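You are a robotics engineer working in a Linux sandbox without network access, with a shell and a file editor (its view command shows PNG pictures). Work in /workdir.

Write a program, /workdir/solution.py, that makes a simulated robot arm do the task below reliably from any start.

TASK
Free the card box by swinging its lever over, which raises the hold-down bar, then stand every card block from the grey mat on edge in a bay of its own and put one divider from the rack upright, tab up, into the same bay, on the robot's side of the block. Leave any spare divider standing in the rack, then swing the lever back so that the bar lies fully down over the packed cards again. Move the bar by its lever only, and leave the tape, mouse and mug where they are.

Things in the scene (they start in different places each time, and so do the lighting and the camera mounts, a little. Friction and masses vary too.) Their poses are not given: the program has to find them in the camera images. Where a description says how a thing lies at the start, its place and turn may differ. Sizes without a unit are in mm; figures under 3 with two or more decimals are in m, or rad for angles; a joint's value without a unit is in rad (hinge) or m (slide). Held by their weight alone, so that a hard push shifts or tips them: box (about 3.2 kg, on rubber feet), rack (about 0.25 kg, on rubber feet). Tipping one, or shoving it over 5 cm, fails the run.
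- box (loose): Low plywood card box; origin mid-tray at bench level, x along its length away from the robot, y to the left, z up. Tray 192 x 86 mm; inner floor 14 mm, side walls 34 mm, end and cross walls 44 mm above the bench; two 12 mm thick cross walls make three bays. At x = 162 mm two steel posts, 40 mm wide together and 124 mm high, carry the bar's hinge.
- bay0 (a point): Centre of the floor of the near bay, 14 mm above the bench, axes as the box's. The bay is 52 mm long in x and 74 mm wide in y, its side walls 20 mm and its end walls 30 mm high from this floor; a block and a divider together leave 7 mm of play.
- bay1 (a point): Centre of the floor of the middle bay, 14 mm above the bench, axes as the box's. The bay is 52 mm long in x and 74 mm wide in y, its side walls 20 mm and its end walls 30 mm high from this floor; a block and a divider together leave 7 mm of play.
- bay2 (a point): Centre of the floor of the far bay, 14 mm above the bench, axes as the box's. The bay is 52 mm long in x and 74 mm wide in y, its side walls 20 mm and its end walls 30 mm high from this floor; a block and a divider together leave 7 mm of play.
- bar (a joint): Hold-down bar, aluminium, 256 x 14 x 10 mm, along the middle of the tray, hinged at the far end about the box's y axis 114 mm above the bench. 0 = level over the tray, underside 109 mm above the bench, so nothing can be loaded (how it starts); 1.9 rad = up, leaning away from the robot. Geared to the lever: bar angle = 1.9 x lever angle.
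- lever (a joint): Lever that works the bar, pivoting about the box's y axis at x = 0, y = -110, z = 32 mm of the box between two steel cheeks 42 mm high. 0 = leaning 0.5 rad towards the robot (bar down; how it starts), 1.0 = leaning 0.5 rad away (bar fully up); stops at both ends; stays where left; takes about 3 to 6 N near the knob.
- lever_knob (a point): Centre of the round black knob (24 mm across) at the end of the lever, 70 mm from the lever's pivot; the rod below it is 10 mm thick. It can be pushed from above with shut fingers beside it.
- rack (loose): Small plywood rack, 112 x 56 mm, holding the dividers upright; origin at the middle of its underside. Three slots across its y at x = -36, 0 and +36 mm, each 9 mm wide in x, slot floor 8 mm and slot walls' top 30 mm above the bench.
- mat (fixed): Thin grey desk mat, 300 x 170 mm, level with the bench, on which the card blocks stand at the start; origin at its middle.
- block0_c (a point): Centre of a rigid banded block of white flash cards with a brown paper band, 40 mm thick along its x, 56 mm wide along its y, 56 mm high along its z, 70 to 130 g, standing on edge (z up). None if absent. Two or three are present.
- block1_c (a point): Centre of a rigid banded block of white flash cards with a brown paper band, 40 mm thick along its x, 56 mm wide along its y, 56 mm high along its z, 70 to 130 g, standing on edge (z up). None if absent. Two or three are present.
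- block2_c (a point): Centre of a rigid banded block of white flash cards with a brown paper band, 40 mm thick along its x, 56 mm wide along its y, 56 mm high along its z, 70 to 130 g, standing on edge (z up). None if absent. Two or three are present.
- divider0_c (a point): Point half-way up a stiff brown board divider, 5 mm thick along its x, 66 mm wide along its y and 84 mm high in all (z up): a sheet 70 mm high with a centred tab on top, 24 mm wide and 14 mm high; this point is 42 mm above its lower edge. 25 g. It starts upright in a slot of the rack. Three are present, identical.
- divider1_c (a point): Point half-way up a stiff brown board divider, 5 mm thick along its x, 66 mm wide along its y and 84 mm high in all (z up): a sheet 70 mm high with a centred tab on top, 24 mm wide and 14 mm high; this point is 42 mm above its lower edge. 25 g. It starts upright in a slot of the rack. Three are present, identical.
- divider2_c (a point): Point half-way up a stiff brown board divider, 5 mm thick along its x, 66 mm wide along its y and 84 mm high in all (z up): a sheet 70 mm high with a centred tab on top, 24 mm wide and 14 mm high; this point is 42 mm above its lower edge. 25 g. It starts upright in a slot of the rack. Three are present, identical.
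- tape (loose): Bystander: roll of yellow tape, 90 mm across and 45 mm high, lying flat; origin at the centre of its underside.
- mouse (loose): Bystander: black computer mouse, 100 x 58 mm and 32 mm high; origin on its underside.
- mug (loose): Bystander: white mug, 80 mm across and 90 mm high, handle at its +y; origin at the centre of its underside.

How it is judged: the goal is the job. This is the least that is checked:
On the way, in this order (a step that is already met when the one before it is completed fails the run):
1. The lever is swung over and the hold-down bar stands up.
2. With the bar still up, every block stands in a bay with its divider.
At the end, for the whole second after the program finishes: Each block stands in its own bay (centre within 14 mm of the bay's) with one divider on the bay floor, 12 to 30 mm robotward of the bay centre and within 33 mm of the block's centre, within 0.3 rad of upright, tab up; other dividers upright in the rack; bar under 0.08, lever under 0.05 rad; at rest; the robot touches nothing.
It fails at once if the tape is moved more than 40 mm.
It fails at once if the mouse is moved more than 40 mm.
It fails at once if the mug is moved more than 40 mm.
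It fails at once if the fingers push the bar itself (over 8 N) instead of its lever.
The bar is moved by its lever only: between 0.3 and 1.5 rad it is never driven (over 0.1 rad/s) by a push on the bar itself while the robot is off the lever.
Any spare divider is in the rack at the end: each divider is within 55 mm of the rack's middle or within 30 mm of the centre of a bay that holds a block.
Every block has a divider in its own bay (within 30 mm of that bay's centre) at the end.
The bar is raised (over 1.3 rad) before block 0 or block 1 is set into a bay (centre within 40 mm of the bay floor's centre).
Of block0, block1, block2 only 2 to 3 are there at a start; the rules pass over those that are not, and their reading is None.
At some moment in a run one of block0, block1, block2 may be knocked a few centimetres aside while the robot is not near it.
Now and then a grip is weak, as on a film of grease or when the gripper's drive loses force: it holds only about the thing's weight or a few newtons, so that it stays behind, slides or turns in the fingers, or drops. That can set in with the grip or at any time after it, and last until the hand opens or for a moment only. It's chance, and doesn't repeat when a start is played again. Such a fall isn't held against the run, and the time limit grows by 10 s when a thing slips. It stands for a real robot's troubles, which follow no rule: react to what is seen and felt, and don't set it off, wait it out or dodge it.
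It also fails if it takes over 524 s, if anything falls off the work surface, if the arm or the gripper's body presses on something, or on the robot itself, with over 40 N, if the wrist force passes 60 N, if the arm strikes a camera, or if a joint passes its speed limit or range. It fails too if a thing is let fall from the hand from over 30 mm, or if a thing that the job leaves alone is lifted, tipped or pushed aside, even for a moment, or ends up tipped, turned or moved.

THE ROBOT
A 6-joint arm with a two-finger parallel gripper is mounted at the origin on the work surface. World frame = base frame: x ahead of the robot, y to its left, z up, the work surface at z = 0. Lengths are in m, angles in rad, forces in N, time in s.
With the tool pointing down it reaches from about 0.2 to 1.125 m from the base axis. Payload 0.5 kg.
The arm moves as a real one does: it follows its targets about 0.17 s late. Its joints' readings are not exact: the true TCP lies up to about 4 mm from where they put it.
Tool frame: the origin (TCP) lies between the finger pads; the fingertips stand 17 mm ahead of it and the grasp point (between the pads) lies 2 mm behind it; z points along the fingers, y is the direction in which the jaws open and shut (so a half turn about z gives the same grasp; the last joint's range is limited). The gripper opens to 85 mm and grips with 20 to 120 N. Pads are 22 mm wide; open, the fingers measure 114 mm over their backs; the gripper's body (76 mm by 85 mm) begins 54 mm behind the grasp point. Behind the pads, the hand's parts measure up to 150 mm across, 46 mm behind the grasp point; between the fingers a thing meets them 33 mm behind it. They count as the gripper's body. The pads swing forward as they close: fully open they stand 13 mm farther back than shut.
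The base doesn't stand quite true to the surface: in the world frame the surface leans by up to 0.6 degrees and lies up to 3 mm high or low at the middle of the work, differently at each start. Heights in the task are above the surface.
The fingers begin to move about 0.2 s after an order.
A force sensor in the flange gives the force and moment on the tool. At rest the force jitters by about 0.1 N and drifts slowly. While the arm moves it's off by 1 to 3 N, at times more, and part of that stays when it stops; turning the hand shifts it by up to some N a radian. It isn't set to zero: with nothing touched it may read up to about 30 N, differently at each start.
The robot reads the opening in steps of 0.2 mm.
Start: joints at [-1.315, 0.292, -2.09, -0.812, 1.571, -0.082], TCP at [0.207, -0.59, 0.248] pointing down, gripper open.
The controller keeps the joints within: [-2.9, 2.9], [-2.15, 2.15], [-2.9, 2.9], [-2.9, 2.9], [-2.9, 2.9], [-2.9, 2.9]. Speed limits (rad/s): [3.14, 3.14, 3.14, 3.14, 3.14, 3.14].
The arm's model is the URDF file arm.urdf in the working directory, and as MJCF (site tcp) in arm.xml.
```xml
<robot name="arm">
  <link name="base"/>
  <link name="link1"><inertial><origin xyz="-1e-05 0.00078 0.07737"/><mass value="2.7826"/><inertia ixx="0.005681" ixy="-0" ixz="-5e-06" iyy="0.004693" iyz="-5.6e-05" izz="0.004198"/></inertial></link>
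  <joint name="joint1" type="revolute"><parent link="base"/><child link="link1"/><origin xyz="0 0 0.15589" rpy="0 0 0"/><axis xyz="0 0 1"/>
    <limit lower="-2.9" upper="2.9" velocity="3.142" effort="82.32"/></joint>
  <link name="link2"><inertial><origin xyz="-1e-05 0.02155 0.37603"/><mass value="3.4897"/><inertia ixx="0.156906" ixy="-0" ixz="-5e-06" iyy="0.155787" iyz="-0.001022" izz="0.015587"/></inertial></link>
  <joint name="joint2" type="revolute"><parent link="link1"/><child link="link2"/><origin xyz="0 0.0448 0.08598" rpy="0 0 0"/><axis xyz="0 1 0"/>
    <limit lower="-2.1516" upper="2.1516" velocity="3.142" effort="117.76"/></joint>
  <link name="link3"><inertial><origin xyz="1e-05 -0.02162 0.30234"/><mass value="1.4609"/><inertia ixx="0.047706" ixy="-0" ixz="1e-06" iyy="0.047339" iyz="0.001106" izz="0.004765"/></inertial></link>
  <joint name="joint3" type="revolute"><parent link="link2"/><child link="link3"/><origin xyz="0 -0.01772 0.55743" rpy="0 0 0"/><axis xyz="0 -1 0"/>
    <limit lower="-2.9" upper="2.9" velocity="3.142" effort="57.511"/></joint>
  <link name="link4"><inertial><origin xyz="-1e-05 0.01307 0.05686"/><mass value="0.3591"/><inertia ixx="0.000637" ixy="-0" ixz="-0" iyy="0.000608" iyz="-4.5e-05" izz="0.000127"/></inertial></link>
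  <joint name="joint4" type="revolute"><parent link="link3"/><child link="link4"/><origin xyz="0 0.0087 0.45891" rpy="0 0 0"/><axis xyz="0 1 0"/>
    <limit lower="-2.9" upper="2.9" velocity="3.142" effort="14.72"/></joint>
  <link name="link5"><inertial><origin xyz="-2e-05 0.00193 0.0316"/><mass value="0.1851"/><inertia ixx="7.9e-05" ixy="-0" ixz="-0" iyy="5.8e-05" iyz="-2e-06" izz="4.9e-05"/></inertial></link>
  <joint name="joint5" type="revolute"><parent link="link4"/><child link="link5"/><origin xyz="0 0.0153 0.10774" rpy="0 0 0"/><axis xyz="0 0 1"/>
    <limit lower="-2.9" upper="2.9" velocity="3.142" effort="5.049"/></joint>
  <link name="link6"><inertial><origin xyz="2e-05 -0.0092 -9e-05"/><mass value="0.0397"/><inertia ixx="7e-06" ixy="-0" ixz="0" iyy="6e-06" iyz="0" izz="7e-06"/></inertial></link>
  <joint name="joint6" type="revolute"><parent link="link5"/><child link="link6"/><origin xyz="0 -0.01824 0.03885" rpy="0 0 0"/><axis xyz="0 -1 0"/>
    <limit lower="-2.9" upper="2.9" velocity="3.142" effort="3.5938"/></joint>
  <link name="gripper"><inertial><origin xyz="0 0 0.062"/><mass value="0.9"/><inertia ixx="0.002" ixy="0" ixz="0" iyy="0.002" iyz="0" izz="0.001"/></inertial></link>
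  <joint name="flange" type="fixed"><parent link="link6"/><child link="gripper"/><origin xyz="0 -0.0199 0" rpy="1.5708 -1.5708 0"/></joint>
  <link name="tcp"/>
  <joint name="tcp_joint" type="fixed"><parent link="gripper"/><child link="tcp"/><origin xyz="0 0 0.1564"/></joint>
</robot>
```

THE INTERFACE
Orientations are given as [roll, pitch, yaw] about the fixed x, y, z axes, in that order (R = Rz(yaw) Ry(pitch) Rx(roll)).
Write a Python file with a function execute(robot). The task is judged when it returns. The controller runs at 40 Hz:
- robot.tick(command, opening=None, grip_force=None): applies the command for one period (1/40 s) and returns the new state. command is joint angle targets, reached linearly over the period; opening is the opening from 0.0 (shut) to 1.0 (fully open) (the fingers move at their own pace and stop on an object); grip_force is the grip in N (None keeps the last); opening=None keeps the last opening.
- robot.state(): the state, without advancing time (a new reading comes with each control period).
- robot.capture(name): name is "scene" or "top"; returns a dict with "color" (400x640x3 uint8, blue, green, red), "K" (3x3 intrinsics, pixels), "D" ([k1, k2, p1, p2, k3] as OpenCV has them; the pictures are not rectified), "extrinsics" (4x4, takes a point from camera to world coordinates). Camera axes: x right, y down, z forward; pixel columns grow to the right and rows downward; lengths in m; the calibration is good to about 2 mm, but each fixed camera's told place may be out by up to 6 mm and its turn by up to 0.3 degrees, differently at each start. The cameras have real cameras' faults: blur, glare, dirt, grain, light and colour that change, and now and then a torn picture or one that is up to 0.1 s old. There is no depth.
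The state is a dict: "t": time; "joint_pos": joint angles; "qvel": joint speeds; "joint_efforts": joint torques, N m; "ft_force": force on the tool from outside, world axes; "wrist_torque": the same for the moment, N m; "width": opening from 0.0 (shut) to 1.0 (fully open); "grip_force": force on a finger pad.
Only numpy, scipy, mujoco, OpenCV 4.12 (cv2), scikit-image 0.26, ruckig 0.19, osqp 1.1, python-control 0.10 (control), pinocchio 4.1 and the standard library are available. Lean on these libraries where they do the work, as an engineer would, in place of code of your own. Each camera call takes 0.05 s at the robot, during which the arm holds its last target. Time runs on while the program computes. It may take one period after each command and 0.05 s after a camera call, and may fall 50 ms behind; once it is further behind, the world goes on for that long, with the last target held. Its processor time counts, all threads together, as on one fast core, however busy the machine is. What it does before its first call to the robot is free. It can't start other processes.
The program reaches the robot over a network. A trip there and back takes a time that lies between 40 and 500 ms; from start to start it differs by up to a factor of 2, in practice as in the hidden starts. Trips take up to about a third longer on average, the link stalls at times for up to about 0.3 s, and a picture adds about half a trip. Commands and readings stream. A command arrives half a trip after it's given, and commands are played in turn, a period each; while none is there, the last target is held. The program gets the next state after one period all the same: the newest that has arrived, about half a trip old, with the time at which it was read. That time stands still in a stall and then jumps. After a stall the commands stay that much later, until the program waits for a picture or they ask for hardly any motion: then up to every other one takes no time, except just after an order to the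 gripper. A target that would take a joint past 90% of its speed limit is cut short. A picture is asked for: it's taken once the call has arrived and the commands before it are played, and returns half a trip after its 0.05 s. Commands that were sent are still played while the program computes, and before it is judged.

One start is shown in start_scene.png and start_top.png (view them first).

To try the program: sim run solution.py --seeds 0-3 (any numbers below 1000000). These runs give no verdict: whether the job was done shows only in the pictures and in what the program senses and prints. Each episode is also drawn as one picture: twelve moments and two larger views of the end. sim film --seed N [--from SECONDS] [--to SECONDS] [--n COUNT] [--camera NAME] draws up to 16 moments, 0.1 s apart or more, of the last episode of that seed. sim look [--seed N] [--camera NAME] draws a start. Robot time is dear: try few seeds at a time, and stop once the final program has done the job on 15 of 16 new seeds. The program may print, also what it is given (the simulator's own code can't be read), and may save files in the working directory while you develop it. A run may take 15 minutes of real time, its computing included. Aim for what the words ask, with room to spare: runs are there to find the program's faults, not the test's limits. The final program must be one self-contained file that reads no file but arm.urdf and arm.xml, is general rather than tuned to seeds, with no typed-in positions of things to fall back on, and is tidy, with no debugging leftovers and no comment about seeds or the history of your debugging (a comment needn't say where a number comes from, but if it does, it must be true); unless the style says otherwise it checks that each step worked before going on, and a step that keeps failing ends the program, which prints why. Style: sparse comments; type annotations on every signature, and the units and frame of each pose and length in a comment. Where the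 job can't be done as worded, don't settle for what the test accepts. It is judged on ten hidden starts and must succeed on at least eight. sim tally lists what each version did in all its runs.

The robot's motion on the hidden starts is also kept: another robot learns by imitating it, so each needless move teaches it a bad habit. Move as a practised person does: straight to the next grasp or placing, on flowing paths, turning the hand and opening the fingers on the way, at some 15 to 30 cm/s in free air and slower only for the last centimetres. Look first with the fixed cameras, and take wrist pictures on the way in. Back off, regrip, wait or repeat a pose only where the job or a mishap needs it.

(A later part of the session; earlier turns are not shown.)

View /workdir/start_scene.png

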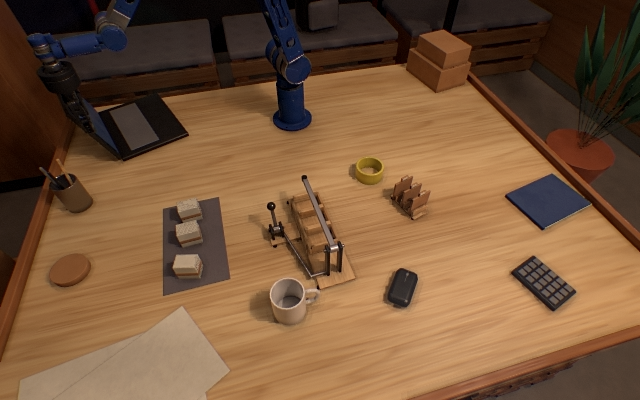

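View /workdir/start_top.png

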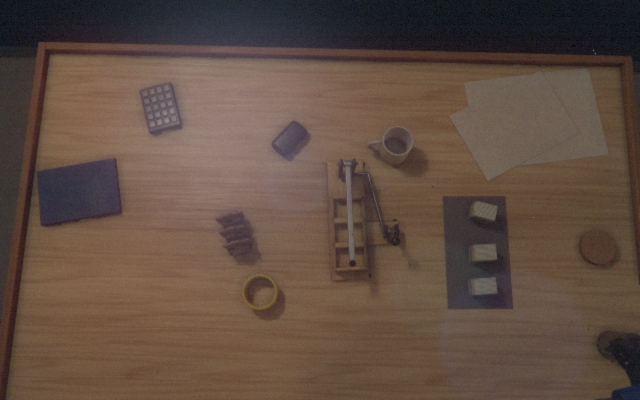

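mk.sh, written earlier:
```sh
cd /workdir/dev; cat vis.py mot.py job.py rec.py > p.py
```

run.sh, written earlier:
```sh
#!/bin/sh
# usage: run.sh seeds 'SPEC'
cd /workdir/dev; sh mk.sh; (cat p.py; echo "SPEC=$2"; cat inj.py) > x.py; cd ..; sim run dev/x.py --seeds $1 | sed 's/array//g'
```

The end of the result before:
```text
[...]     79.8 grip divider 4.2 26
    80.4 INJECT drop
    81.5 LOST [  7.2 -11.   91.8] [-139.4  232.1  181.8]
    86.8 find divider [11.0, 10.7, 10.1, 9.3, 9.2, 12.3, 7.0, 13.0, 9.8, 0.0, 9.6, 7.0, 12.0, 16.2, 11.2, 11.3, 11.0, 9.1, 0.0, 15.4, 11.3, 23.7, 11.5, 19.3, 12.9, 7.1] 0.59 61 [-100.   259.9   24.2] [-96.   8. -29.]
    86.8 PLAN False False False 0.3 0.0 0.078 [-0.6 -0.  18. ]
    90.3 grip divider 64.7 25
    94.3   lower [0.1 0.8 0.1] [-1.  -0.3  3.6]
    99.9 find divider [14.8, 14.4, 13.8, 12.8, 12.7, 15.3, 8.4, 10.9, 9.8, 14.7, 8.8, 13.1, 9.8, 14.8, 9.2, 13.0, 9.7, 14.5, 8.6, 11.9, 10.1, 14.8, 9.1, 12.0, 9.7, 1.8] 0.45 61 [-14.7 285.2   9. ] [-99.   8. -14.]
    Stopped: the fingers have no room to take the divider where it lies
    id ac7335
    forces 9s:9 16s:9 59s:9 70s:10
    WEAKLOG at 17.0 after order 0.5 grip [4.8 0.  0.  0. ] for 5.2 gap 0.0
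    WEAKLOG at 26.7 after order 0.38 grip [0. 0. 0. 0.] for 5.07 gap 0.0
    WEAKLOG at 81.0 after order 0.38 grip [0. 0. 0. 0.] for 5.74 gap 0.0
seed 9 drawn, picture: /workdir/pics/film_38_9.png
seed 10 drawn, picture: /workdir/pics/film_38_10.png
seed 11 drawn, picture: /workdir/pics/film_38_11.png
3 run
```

```bash
cd /workdir/dev; wc -l vis.py mot.py job.py rec.py inj.py; cat vis.py
```

```bash
cd /workdir/dev; cat mot.py; cat rec.py inj.py run.sh mk.sh ed.py t18.py
```

```bash
cd /workdir/dev; sed -n 1,420p job.py
```

```bash
cd /workdir/dev; sed -n '421,$p' job.py
```

```text
  619 vis.py
  165 mot.py
  676 job.py
   43 rec.py
   21 inj.py
 1524 total
from __future__ import annotations

import copy
import itertools
import math
from dataclasses import dataclass, replace
from typing import Any, Callable, Sequence

import cv2
import mujoco
import numpy as np
from scipy.spatial.transform import Rotation

Array = np.ndarray
Span = tuple[float, float]
MM = 1e-3

cv2.setNumThreads(1)


# ---------------------------------------------------------------- geometry
# A pose is a 4x4 matrix in m that takes a thing's own frame to the world frame.

def pose(xyz: Sequence[float] = (0, 0, 0), yaw: float = 0.0, pitch: float = 0.0, roll: float = 0.0) -> Array:
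    out = np.eye(4)
    for axis, turn in ((2, yaw), (1, pitch), (0, roll)):
        if turn:
            out[:3, :3] = out[:3, :3] @ cv2.Rodrigues(turn * np.eye(3)[axis])[0]
    out[:3, 3] = xyz
    return out


def shifted(frame: Array, x: float = 0.0, y: float = 0.0, z: float = 0.0) -> Array:
    """Move a pose by mm along its own axes."""
    out = frame.copy()
    out[:3, 3] += frame[:3, :3] @ [x, y, z] * MM
    return out


def raised(frame: Array, metres: float) -> Array:
    out = frame.copy()
    out[2, 3] += metres
    return out


def apply(frame: Array, points: Any) -> Array:
    return np.asarray(points, float) @ frame[:3, :3].T + frame[:3, 3]


def local(frame: Array, points: Any) -> Array:
    return (np.asarray(points, float) - frame[:3, 3]) @ frame[:3, :3]


def heading(frame: Array) -> float:
    return float(np.arctan2(frame[1, 0], frame[0, 0]))


def distance(a: Array, b: Array) -> float:
    return float(np.linalg.norm(a[:3, 3] - b[:3, 3]))


def angle(a: Array, b: Array) -> float:
    return float(np.arccos(np.clip((np.sum(a[:3, :3] * b[:3, :3]) - 1) / 2, -1, 1)))


def tilt(frame: Array) -> float:
    return float(np.arccos(np.clip(frame[2, 2], -1, 1)))


def nudged(frame: Array, step: Array) -> Array:
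    """Shift (m) and turn (rad, about its origin) a pose; step is 6 values in world axes."""
    out = frame.copy()
    out[:3, :3] = Rotation.from_rotvec(step[3:]).as_matrix() @ frame[:3, :3]
    out[:3, 3] += step[:3]
    return out


@dataclass
class Part:
    """A "box", "ball" or "drum" (axis z): pose of its centre in the owner's frame, half sizes in m."""
    frame: Array
    half: Array
    shape: str = "box"
    weight: float = 1.0  # of its edges in a fit


def cuboid(x: Span, y: Span, z: Span, base: Array | None = None, weight: float = 1.0) -> Part:
    """Ranges in mm, in the frame `base` or else the owner's."""
    span = np.array([x, y, z]) * MM
    frame = np.eye(4)
    frame[:3, 3] = span.mean(1)
    return Part(frame if base is None else base @ frame, abs(span[:, 1] - span[:, 0]) / 2, weight=weight)


def drum(radius: float, z: Span, weight: float = 1.0) -> Part:
    """A cylinder about the owner's z axis, in mm."""
    return replace(cuboid((-radius, radius), (-radius, radius), z, weight=weight), shape="drum")


def placed(parts: Sequence[Part], frame: Array) -> list[Part]:
    return [Part(frame @ p.frame, p.half, p.shape, p.weight) for p in parts]


def corners(parts: Sequence[Part]) -> Array:
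    signs = np.array(list(itertools.product((-1, 1), repeat=3)))
    return np.vstack([apply(p.frame, signs * p.half) for p in parts])


def skin(parts: Sequence[Part]) -> Array:
    """Points spread over the surfaces of the parts' bounding boxes, in m."""
    out = []
    for part in parts:
        grid = np.stack(np.meshgrid(*(np.linspace(-1, 1, min(7, 2 + int(h / (3 * MM)))) for h in part.half)), -1)
        out.append(apply(part.frame, grid[(abs(grid) == 1).any(-1)] * part.half))
    return np.vstack(out)


def clearance(points: Array, parts: Sequence[Part]) -> float:
    """Least distance in m from the points to the parts; negative inside."""
    least = np.inf
    for part in parts:
        p = local(part.frame, points)
        beyond = abs(p) - part.half
        if part.shape != "box":
            beyond = np.c_[np.hypot(p[:, 0], p[:, 1]) - part.half[0], beyond[:, 2]]
        least = min(least, (np.linalg.norm(np.maximum(beyond, 0), axis=1) + np.minimum(beyond.max(1), 0)).min())
    return float(least)


# ---------------------------------------------------------------- models of the things

BAY_X = (-64 * MM, 0.0, 64 * MM)  # bay centres, box frame
SLOT_X = (-36 * MM, 0.0, 36 * MM)  # slot centres, rack frame
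LEVER_PIVOT = np.array([0, -110, 32]) * MM  # box frame
LEVER_LENGTH = 70 * MM


def knob_point(lever: float) -> Array:
    """Centre of the knob in m, box frame."""
    return LEVER_PIVOT + LEVER_LENGTH * np.array([np.sin(lever - 0.5), 0, np.cos(lever - 0.5)])


def bar_pose(lever: float) -> Array:
    """The bar's pose, origin on its hinge, box frame."""
    return pose(np.array([162, 0, 114]) * MM, pitch=1.9 * lever)


def lever_parts(lever: float) -> list[Part]:
    """Rod and knob in the box frame."""
    return [cuboid((-4, 4), (-5, 5), (14, 58), pose(LEVER_PIVOT, pitch=lever - 0.5)),
            Part(pose(knob_point(lever)), np.full(3, 12 * MM), "ball", 2.0)]


def gantry_parts(lever: float) -> list[Part]:
    """Posts and bar in the box frame."""
    return POSTS + placed(BAR, bar_pose(lever))


def box_parts(lever: float) -> list[Part]:
    return TRAY + lever_parts(lever) + gantry_parts(lever)


def pad_setback(gap: float) -> float:
    """How much farther back the pads stand than when shut, in m."""
    return 57 * MM - float(np.sqrt((57 * MM) ** 2 - (gap / 2 - 5 * MM) ** 2))


def hand_parts(gap: float) -> list[Part]:
    """The gripper in the hand frame, for a gap in m."""
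    side, back = gap / MM / 2, pad_setback(gap) / MM
    parts = [drum(37.5, (118, 156.4)), drum(24, (156.4, 240), 0.0), cuboid((-43, 43), (-30, 30), (62, 118), weight=0.0),
             cuboid((-side / 2 - 52, side / 2 + 52), (-19, 19), (36, 75), weight=0.0)]
    for sign in (-1, 1):
        parts += [cuboid((sign * side, sign * (side + 7)), (-11, 11), (back - 16, back + 4)),
                  cuboid((sign * side, sign * (side + 15)), (-12, 12), (back + 4, back + 22), weight=0.0),
                  cuboid((sign * (side + 2), sign * (side + 32)), (-14, 14), (back + 18, 45), weight=0.0)]
    return parts


BAR = [cuboid((-256, -8), (-7, 7), (-5, 5))]
POSTS = [cuboid((152, 172), y, (9, 124)) for y in ((-20, -13), (13, 20))]
TRAY = [cuboid((-96, 96), (-43, 43), (8, 14), weight=0.0),
        *(cuboid((-96, 96), y, (14, 34)) for y in ((-43, -37), (37, 43))),
        *(cuboid(x, (-37, 37), (14, 44)) for x in ((-96, -90), (-38, -26), (26, 38), (90, 96))),
        *(cuboid((-15, 15), y, (9, 42)) for y in ((-128, -121), (-99, -92))),
        cuboid((-120, 200), (-48, 48), (2, 9), weight=0.5),
        cuboid((-30, 30), (-134, -48), (2, 9), weight=0.5)]
BLOCK = [cuboid((-20, 20), (-28, 28), (-28, 28))]
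BAND = [cuboid((-20.1, 20.1), (-28.1, 28.1), (-11, 0.5), weight=0.7)]
DIVIDER = [cuboid((-2.5, 2.5), (-33, 33), (-42, 28)), cuboid((-2.5, 2.5), (-12, 12), (28, 42))]
RACK = [cuboid((-56, 56), (-28, 28), (2, 8)),
        *(cuboid((x + side - 2.5, x + side + 2.5), (-28, 28), (8, 30)) for x in (-36, 0, 36) for side in (-7, 7))]
MAT = [cuboid((-150, 150), (-85, 85), (-0.1, 0))]


# ---------------------------------------------------------------- pictures

PIECE = 16 * MM


class View:
    """One picture with its calibration; colours are kept relative to the exposure."""

    def __init__(self, shot: dict[str, Any], frame: Array | None = None) -> None:
        self.intrinsics = np.asarray(shot["K"], float)
        self.distortion = np.asarray(shot["D"], float)
        self.frame = np.asarray(shot["extrinsics"], float) if frame is None else frame
        colour = cv2.GaussianBlur(np.asarray(shot["color"], np.float32), (0, 0), 0.6)
        colour = colour / (np.median(colour[::8, ::8], axis=(0, 1)) + 1).astype(np.float32) + 0.25
        self.log = np.log(colour)
        self.relative = colour / cv2.GaussianBlur(colour, (0, 0), 6)
        steps = np.linalg.norm(self.log[2::2, ::2] - self.log[:-2:2, ::2], axis=-1)
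        self.contrast = float(np.percentile(steps, 85)) / 2  # of a clear edge, per pixel
        self.change: Array | None = None

    def since(self, earlier: View) -> View:
        """The same view, in which only edges count that `earlier` did not have."""
        out = copy.copy(self)
        out.change = self.log - earlier.log
        return out

    @property
    def eye(self) -> Array:
        return self.frame[:3, 3]

    def project(self, points: Array) -> Array:
        """World points in m to pixels."""
        p = local(self.frame, points)
        x, y = p[..., 0] / p[..., 2], p[..., 1] / p[..., 2]
        k1, k2, p1, p2, k3 = self.distortion
        r = np.minimum(x * x + y * y, 1.5)
        gain = 1 + r * (k1 + r * (k2 + r * k3))
        u = x * gain + 2 * p1 * x * y + p2 * (r + 2 * x * x)
        v = y * gain + 2 * p2 * x * y + p1 * (r + 2 * y * y)
        return np.stack([u, v], -1) * self.intrinsics.diagonal()[:2] + self.intrinsics[:2, 2]

    def sample(self, pixels: Array, image: Array) -> Array:
        grid = pixels.reshape(len(pixels), -1, 2).astype(np.float32)
        values = cv2.remap(image, grid, None, cv2.INTER_CUBIC,
                           borderMode=cv2.BORDER_REPLICATE)
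        return values.reshape(*pixels.shape[:-1], -1)


def hidden(points: Array, eye: Array, parts: Sequence[Part]) -> Array:
    """Which points (m) lie behind or inside one of the parts."""
    flat_points = points.reshape(-1, 3)
    out = np.zeros(len(flat_points), bool)
    middle = flat_points.mean(0)
    sight = (eye - middle) / np.linalg.norm(eye - middle)
    radius = np.linalg.norm(flat_points - middle, axis=1).max()
    for part in parts:
        offset = part.frame[:3, 3] - middle
        if offset @ offset - (offset @ sight) ** 2 > (radius + np.linalg.norm(part.half)) ** 2:
            continue
        start = local(part.frame, flat_points)
        ray = local(part.frame, eye) - start + 1e-12
        half = part.half * (0.7 if part.shape == "ball" else 1.0) - 0.05 * MM
        a, b = (-half - start) / ray, (half - start) / ray
        enter, leave = np.minimum(a, b).max(1), np.maximum(a, b).min(1)
        if part.shape == "drum":
            square = (ray[:, :2] ** 2).sum(1)
            nearest = -(start[:, :2] * ray[:, :2]).sum(1) / square
            chord = np.sqrt(np.maximum(0, nearest ** 2 + (half[0] ** 2 - (start[:, :2] ** 2).sum(1)) / square))
            enter, leave = np.maximum(enter, nearest - chord), np.minimum(leave, nearest + chord)
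        out |= (half.min() > 0) & (leave > np.maximum(enter, 0))
    return out.reshape(points.shape[:-1])


def edges(part: Part, eye: Array) -> list[tuple[Array, float]]:
    """A part's edges, each as (short pieces x 4 points in m in its own frame, its length in m)."""
    def cuts(length: float) -> Array:
        count = max(1, round(length / PIECE))
        return (np.arange(count)[:, None, None] + (np.arange(4)[:, None] + 0.5) / 4) / count

    def line(middle: Array, axis: int) -> tuple[Array, float]:
        length = 2 * part.half[axis]
        return middle + (cuts(length) - 0.5) * (length - 2 * MM) * np.eye(3)[axis], length

    def circle(middle: Array, u: Array, v: Array) -> tuple[Array, float]:
        length = 2 * np.pi * part.half[0]
        turn = 2 * np.pi * cuts(max(length, 10 * PIECE))
        return middle + part.half[0] * (np.cos(turn) * u + np.sin(turn) * v), length

    if part.shape == "box":
        return [line(np.roll([0, a, b], axis) * part.half, axis) for axis in range(3) if part.half[axis] > 4.5 * MM
                for a in (-1, 1) for b in (-1, 1)]
    sight = local(part.frame, eye)
    side = np.array([-sight[1], sight[0], 0]) / np.hypot(sight[0], sight[1])
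    if part.shape == "ball":
        return [circle(np.zeros(3), side, np.cross(sight / np.linalg.norm(sight), side))]
    return [edge for sign in (-1, 1) for edge in (circle(np.array([0, 0, sign * part.half[2]]), *np.eye(3)[:2]),
                                                  line(sign * part.half[0] * side, 2))]


def outline(parts: Sequence[Part], eye: Array, blockers: Sequence[Part]) -> tuple[Array, Array]:
    """The visible edges: (pieces x 4 points in m, their weights)."""
    pieces, weights = [], []
    for part in parts:
        for points, length in edges(part, eye) if part.weight else ():
            pieces.append(apply(part.frame, points))
            weights += [part.weight * length / len(points) / PIECE] * len(points)
    points, weight = np.concatenate(pieces), np.array(weights)
    seen = hidden(points, eye, [*parts, *blockers]).sum(1) <= 1
    return points[seen], weight[seen]


class EdgeScore:
    """How well a model's edges lie on a picture's, for small changes of its pose."""
    STEP = 0.125  # pixels

    def __init__(self, view: View, parts: Sequence[Part], frame: Array, blockers: Sequence[Part],
                 reach: float) -> None:
        points, self.weight = outline(placed(parts, frame), view.eye, blockers)
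        if not len(points):
            points, self.weight = frame[:3, 3] + np.linspace(0, MM, 12).reshape(1, 4, 3), np.zeros(1)
        pixels = view.project(points)
        tangent = pixels[:, -1] - pixels[:, 0]
        length = np.linalg.norm(tangent, axis=1) + 1e-9
        self.weight = self.weight * np.minimum(1.0, length / 3)
        normal = tangent[:, ::-1] * [1, -1] / length[:, None]
        middle = points.mean(1)
        slope = np.stack([((view.project(middle + MM * e) - view.project(middle)) * normal).sum(1) / MM
                          for e in np.eye(3)], 1)
        self.jacobian = np.hstack([slope, np.cross(middle - frame[:3, 3], slope)])
        count = int(2 * reach) + 1
        offsets = np.arange(-count, count + 1) / 2
        across = pixels[:, :, None] + normal[:, None, None] * offsets[:, None]

        def steepness(image: Array) -> Array:
            profile = view.sample(across, image).mean(1)
            rise = cv2.resize(profile[:, 2:] - profile[:, :-2], None, fx=4, fy=1, interpolation=cv2.INTER_CUBIC)
            return np.einsum("ijk,ijk->ij", rise, rise)

        energy = steepness(view.relative)
        if view.change is not None:
            energy = np.minimum(energy, 1.5 * cv2.dilate(steepness(view.change), np.ones((1, 9), np.uint8)))
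        self.response = np.log1p(energy / view.contrast ** 2) / 2
        self.middle = (self.response.shape[1] - 1) / 2

    def __call__(self, steps: Array) -> Array:
        at = np.clip(steps @ self.jacobian.T / self.STEP + self.middle, 0, 2 * self.middle - 1e-6)
        index, rows = at.astype(int), np.arange(len(self.weight))
        low, high = self.response[rows, index], self.response[rows, index + 1]
        return (low + (high - low) * (at - index)) @ self.weight

    def peaks(self) -> tuple[Array, Array]:
        """For each piece, the offset in pixels of the picture's edge beside it, and a weight."""
        near = self.response[:, int(self.middle) - 11:int(self.middle) + 13]
        index = near.argmax(1)
        return (index - 11.5) * self.STEP, self.weight * np.minimum(near.max(1), 1.0) * (index % 23 > 0)


@dataclass
class Fit:
    frame: Array
    score: float  # summed edge response above that of the surroundings
    seen: float  # summed weight of the visible edge pieces

    @property
    def quality(self) -> float:
        return self.score / max(self.seen, 4.0)


def fit(views: Sequence[View], parts: Sequence[Part], frame: Array, spread: Sequence[float],
        blockers: Sequence[Part] = (), draws: int = 600, axes: Array = np.eye(3)) -> Fit:
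    """Refine a pose; spread is its uncertainty along (m) and about (rad) the columns of `axes`."""
    rng = np.random.default_rng(0)
    sigma = np.asarray(spread, float)
    moved, basis = np.zeros(6), np.kron(np.eye(2), axes.T)
    for width in (1.0, 0.25):
        reach = 4 + width * 1200 * (sigma[:3].max() + 0.03 * sigma[3:].max())
        scores = [EdgeScore(view, parts, frame, blockers, reach) for view in views]
        best, shape = np.zeros(6), np.diag(sigma * width)
        for round_ in range(6):
            steps = best + rng.standard_normal((draws if round_ == 0 else 200, 6)) @ shape
            steps[0] = best
            value = sum(s(steps @ basis) for s in scores) - 0.25 * (((moved + steps) / (sigma + 1e-9)) ** 2).sum(1)
            elite = steps[np.argsort(-value)[:16]]
            best = elite[0]
            shape = np.linalg.qr((elite - best) / 4, mode="r")
        frame, moved = nudged(frame, best @ basis), moved + best
    total = sum(s(best[None] @ basis)[0] - s.response.mean(1) @ s.weight for s in scores)
    return Fit(frame, float(total), float(sum(s.weight.sum() for s in scores)))


def surface(view: View, parts: Sequence[Part], frame: Array, blockers: Sequence[Part]) -> Array:
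    """Pixels spread over what is visible of a thing's faces."""
    grid = np.stack(np.meshgrid(*[np.linspace(-0.8, 0.8, 5)] * 2), -1).reshape(-1, 2)
    points = [apply(frame @ part.frame, np.insert(grid, axis, side, 1) * part.half)
              for part in parts[:1] for axis in range(3) for side in (-1, 1)
              if np.delete(part.half, axis).min() > 4 * MM
              and side * local(frame @ part.frame, view.eye)[axis] > 0.2 * distance(frame, view.frame)]
    points = np.vstack([frame[:3, 3], *points])
    return view.project(points[~hidden(points, view.eye, blockers)])


def greyness(view: View, pixels: Array) -> Array:
    """Log of blue over red, which is 0 for the bench and changes little in shadow."""
    return view.sample(pixels, view.log) @ [1, 0, -1] if len(pixels) else np.zeros(0)


def flat(xy: float, turn: float) -> tuple[float, ...]:
    """Spread of a thing that rests on the bench, in m and rad."""
    return xy, xy, 0.0, 0.0, 0.0, turn


# ---------------------------------------------------------------- search over the bench

CELL = 3 * MM
GRID_X = np.arange(0.15, 0.98, CELL)  # m, world: the bench within reach
GRID_Y = np.arange(-0.66, 0.66, CELL)


def plan(view: View, height: float) -> Array:
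    """The picture, or its change, as it maps onto the level plane at `height` m, indexed [x, y]."""
    x, y = np.meshgrid(GRID_X, GRID_Y, indexing="ij")
    image = view.log if view.change is None else view.change
    return view.sample(view.project(np.stack([x, y, np.full_like(x, height)], -1)), image)


def area(frame: Array, x: tuple[float, float], y: tuple[float, float]) -> Array:
    """Grid cells within the ranges (mm) of `frame`."""
    gx, gy = np.meshgrid(GRID_X, GRID_Y, indexing="ij")
    p = local(frame, np.stack([gx, gy, 0 * gx], -1)) / MM
    return (x[0] < p[..., 0]) & (p[..., 0] < x[1]) & (y[0] < p[..., 1]) & (p[..., 1] < y[1])


def summits(field: Array, count: int, apart: int) -> list[tuple[int, int]]:
    field, found = field.copy(), []
    for _ in range(count):
        i, j = np.unravel_index(field.argmax(), field.shape)
        found.append((int(i), int(j)))
        field[max(0, i - apart):i + apart + 1, max(0, j - apart):j + apart + 1] = -np.inf
    return found


def search(views: Sequence[View], lines: dict[float, list[tuple[float, ...]]], yaws: Array, count: int,
           allowed: Array | bool = True) -> list[Array]:
    """Likely poses of a thing from its level edges: {height: [(x0, y0, x1, y1)]} in mm."""
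    tensor = {}
    for height in lines:
        for i, view in enumerate(views):
            image = plan(view, height * MM)
            gx, gy = (cv2.Sobel(image, cv2.CV_32F, a, 1 - a) / 8 for a in (0, 1))
            xx, xy, yy = (np.einsum("ijk,ijk->ij", a, b) for a, b in ((gx, gx), (gx, gy), (gy, gy)))
            norm = xx + yy + view.contrast ** 2
            pair = np.stack([(xx - yy) / norm, 2 * xy / norm])
            tensor[height] = tensor.get(height, 0) + np.stack([cv2.GaussianBlur(p, (0, 0), 0.8) for p in pair])
    pad, shape = 64, (len(GRID_X), len(GRID_Y))
    totals = np.zeros((len(yaws), *shape), np.float32)
    for total, yaw in zip(totals, yaws):
        turn = pose(yaw=yaw)[:2, :2]
        for height, segments in lines.items():
            responses: dict[float, Array] = {}
            for x0, y0, x1, y1 in segments:
                twice = 2 * (math.atan2(y1 - y0, x1 - x0) + yaw)
                if twice not in responses:
                    responses[twice] = np.pad(-math.cos(twice) * tensor[height][0] - math.sin(twice) * tensor[height][1], pad)
                points = np.linspace((x0, y0), (x1, y1), max(2, round(math.hypot(x1 - x0, y1 - y0) / 14)))
                for i, j in np.rint(points @ turn.T * MM / CELL).astype(int) + pad:
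                    total += responses[twice][i:i + shape[0], j:j + shape[1]]
    return [pose((GRID_X[i], GRID_Y[j], 0), yaws[totals[:, i, j].argmax()])
            for i, j in summits(np.where(allowed, totals.max(0), -np.inf), count, 6)]


def align(views: Sequence[View], things: Sequence[tuple[Sequence[Part], Sequence[Array]]]) -> tuple[Array, list[Array]]:
    """Bundle adjustment of the cameras on things resting on the bench, each with a fitted pose per view.

    Re-expresses the views in the bench frame; returns that frame's pose in the world and the things' poses in it.
    """
    def lever_arm(offset: Array) -> Array:
        out = np.eye(6)
        out[:3, 3:] = np.cross(np.eye(3), offset).T
        return out

    first = [frames[0] for _, frames in things]
    size = 6 * len(views) + 3 + 3 * len(things)
    bench = np.zeros((6, size))
    bench[2:5, 6 * len(views):6 * len(views) + 3] = np.eye(3)
    prior = np.array(([3.0 * MM] * 3 + [0.0025] * 3) * len(views) + [2.0 * MM, 0.005, 0.005] + [1.0] * 3 * len(things))
    rows, offsets, weights = [], [], []
    for t, (parts, frames) in enumerate(things):
        for v, (view, frame) in enumerate(zip(views, frames)):
            motion = lever_arm(frame[:3, 3] - first[0][:3, 3]) @ bench
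            motion[:, 6 * v:6 * v + 6] -= lever_arm(frame[:3, 3] - view.eye)
            motion[[0, 1, 5], size - 3 * (len(things) - t) + np.arange(3)] += 1
            start = np.array([*(frame - first[t])[:3, 3], 0, 0, heading(frame) - heading(first[t])])
            score = EdgeScore(view, parts, frame, (), 2)
            offset, weight = score.peaks()
            rows.append(score.jacobian @ motion)
            offsets.append(offset + score.jacobian @ start)
            weights.append(weight)
    rows, offsets, weights = np.vstack(rows), np.concatenate(offsets), np.concatenate(weights)
    trust = weights
    for _ in range(8):
        weighted = rows.T * trust / 0.7 ** 2
        solution = np.linalg.solve(weighted @ rows + np.diag(prior ** -2), weighted @ offsets)
        trust = weights / (1 + ((rows @ solution - offsets) / 0.4) ** 2)
    middle = pose(first[0][:3, 3])
    to_world = nudged(middle, bench @ solution) @ np.linalg.inv(middle)
    for v, view in enumerate(views):
        view.frame = np.linalg.inv(to_world) @ nudged(view.frame, solution[6 * v:6 * v + 6])
    shifts = solution[-3 * len(things):].reshape(-1, 3)
    return to_world, [nudged(frame, np.array([x, y, 0, 0, 0, turn])) for frame, (x, y, turn) in zip(first, shifts)]


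def rectangle(x: float, y: float) -> list[tuple[float, ...]]:
    """The sides, short of their corners, for half sizes in mm."""
    return [line for s in (-1, 1) for line in ((s * x, 4 - y, s * x, y - 4), (4 - x, s * y, x - 4, s * y))]


BOX_LINES = {117: [(-85, y, 150, y) for y in (-7, 7)],
             44: [(x, -35, x, 35) for x in (-93, -38, -26, 26, 38, 93)],
             34: [(-90, y, 90, y) for y in (-40, 40)]}
MAT_LINES = {0: rectangle(150, 85)}


def locate(views: Sequence[View], parts: Sequence[Part], guesses: Sequence[Array]) -> list[Fit]:
    """The best guess, fitted to each of the not yet aligned views on its own."""
    fits = [[fit([view], parts, guess, flat(7 * MM, 0.02), draws=3000) for view in views] for guess in guesses]
    return max(fits, key=lambda row: sum(f.quality for f in row))


RACK_LINES = {78: [(x + side, -33, x + side, 33) for x in (-36, 0, 36) for side in (-2.5, 2.5)],
              30: [(x + side, -25, x + side, 25) for x in (-36, 0, 36) for side in (-9.5, 9.5)],
              8: [(x, -25, x, 25) for x in (-56, 56)]}


def slot_pose(slot: int) -> Array:
    """A divider standing in a slot, rack frame."""
    return pose((SLOT_X[slot], 0, 50 * MM))


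def filled_rack(slots: Sequence[int]) -> list[Part]:
    return RACK + [part for slot in slots for part in placed(DIVIDER, slot_pose(slot))]


def find_rack(views: Sequence[View], allowed: Array, blockers: Sequence[Part]) -> Fit:
    parts = filled_rack(range(3))
    guesses = search(views, RACK_LINES, np.arange(-1.5, 1.6, 0.1), 10, allowed)
    best = max((fit(views, parts, g, flat(5 * MM, 0.05), blockers) for g in guesses), key=lambda f: f.quality)
    beside = [best.frame @ pose((x, 0, 0)) for x in (*SLOT_X, -12 * MM, 12 * MM)]
    best = max((fit(views, parts, g, flat(4 * MM, 0.04), blockers, 1500) for g in beside), key=lambda f: f.quality)
    # The first view sees the dividers' faces; from above they are only thin lines.
    frontal = fit(views[:1], parts, best.frame, flat(3 * MM, 0.03), blockers, 1500)
    return frontal if frontal.quality > 0.35 else best


def blobs(views: Sequence[View], mix: Sequence[float], height: float, size: float, allowed: Array,
          count: int) -> list[Array]:
    """Places (x, y in m) where a patch `size` m across stands out in a mix of log blue, green and red."""
    field = np.mean([plan(view, height) @ np.float32(mix) for view in views], 0)
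    sigma = size / CELL / 4
    field = cv2.GaussianBlur(field, (0, 0), sigma) - cv2.GaussianBlur(field, (0, 0), 2.7 * sigma)
    return [np.array([GRID_X[i], GRID_Y[j]]) for i, j in summits(np.where(allowed, field, -np.inf), count, int(3 * sigma))]


def find_blocks(views: Sequence[View], allowed: Array, blockers: Sequence[Part], count: int,
                tipped: bool = False) -> list[Fit]:
    """Candidates for blocks that stand on the bench, or also lie on it if `tipped`; best first."""
    found: list[Fit] = []
    for x, y in blobs(views, (1, 0, 0), 50 * MM, 48 * MM, allowed, count):
        guesses = [pose((x, y, 28 * MM), yaw) for yaw in np.arange(-1.5, 1.5, 0.5)]
        guesses += [pose((x, y, 20 * MM), yaw, np.pi / 2) for yaw in (0.0, 0.5, 1.0) if tipped]
        found.append(max((fit(views, BLOCK, g, flat(6 * MM, 0.2), blockers) for g in guesses), key=lambda f: f.score))
    found.sort(key=lambda f: -f.score)
    return [f for i, f in enumerate(found) if all(distance(f.frame, g.frame) > 38 * MM for g in found[:i])]


def find_bystanders(views: Sequence[View], allowed: Array) -> list[Part]:
    """Keep-out cylinders, bench frame: the mug with its handle and the tape by their rims, and dark things like the mouse."""
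    found = []
    turn = np.linspace(0, 2 * np.pi, 17)
    for radii, height, keep_out in (((35, 40), 90, 68), ((38, 45), 45, 48)):
        rims = [radius * np.c_[np.cos(turn), np.sin(turn)] for radius in radii]
        chords = [(*a, *b) for rim in rims for a, b in zip(rim, rim[1:])]
        place = search(views, {height: chords}, np.zeros(1), 1, allowed)[0]
        found += placed([drum(keep_out, (0, height))], place)
        allowed = allowed & ~area(place, (-70, 70), (-70, 70))
    for x, y in blobs(views, (0, -1, 0), 20 * MM, 100 * MM, allowed, 2):
        found += placed([drum(55, (0, 32))], pose((x, y, 0)))
    return found


def falls(parts: Sequence[Part], start: Array, velocity: Array, world: Sequence[Part], count: int) -> list[Array]:
    """Distinct poses in which a thing may come to rest after leaving `start` at about `velocity` m/s."""
    def geoms(items: Sequence[Part]) -> str:
        text = ""
        for part in items:
            shape, size = {"box": ("box", part.half), "ball": ("sphere", part.half[:1]),
                           "drum": ("cylinder", part.half[1:])}[part.shape]
            place, size, axes = (" ".join(map(str, v)) for v in (part.frame[:3, 3], size, part.frame[:3, :2].T.flat))
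            text += f'<geom type="{shape}" size="{size}" pos="{place}" xyaxes="{axes}"/>'
        return text

    model = mujoco.MjModel.from_xml_string(
        '<mujoco><option timestep="0.002"/><default><geom friction="0.5" solref="0.006 1"/></default><worldbody>'
        f'<geom type="plane" size="2 2 1"/>{geoms(world)}<body><freejoint/>{geoms(parts)}</body></worldbody></mujoco>')
    data, rng, found = mujoco.MjData(model), np.random.default_rng(0), []
    for scatter in np.linspace(0.1, 1.5, count):
        frame = nudged(start, scatter * rng.normal(0, [4 * MM] * 3 + [0.2] * 3))
        mujoco.mj_resetData(model, data)
        data.qpos[:] = *frame[:3, 3], *Rotation.from_matrix(frame[:3, :3]).as_quat(scalar_first=True)
        data.qvel[:] = np.r_[velocity * rng.uniform(0.3, 1.1), 0, 0, 0] + scatter * rng.normal(0, [0.06] * 3 + [2.0] * 3)
        mujoco.mj_step(model, data, 450)
        frame = pose(data.qpos[:3])
        frame[:3, :3] = Rotation.from_quat(data.qpos[3:], scalar_first=True).as_matrix()
        if all(distance(frame, other) > 5 * MM or angle(frame, other) > 0.12 for other in found):
            found.append(frame)
    return found


def settled(frame: Array, half: Array) -> Array | None:
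    """The pose made exact, if it is nearly that of a thing with these half sizes (m) flat on the bench."""
    axis = int(abs(frame[2, :3]).argmax())
    up = frame[:3, axis] * np.sign(frame[2, axis])
    if up[2] < 0.992 or abs(frame[2, 3] - half[axis]) > 4 * MM:
        return None
    return nudged(frame, np.r_[0, 0, half[axis] - frame[2, 3], np.cross(up, [0, 0, 1])])
```

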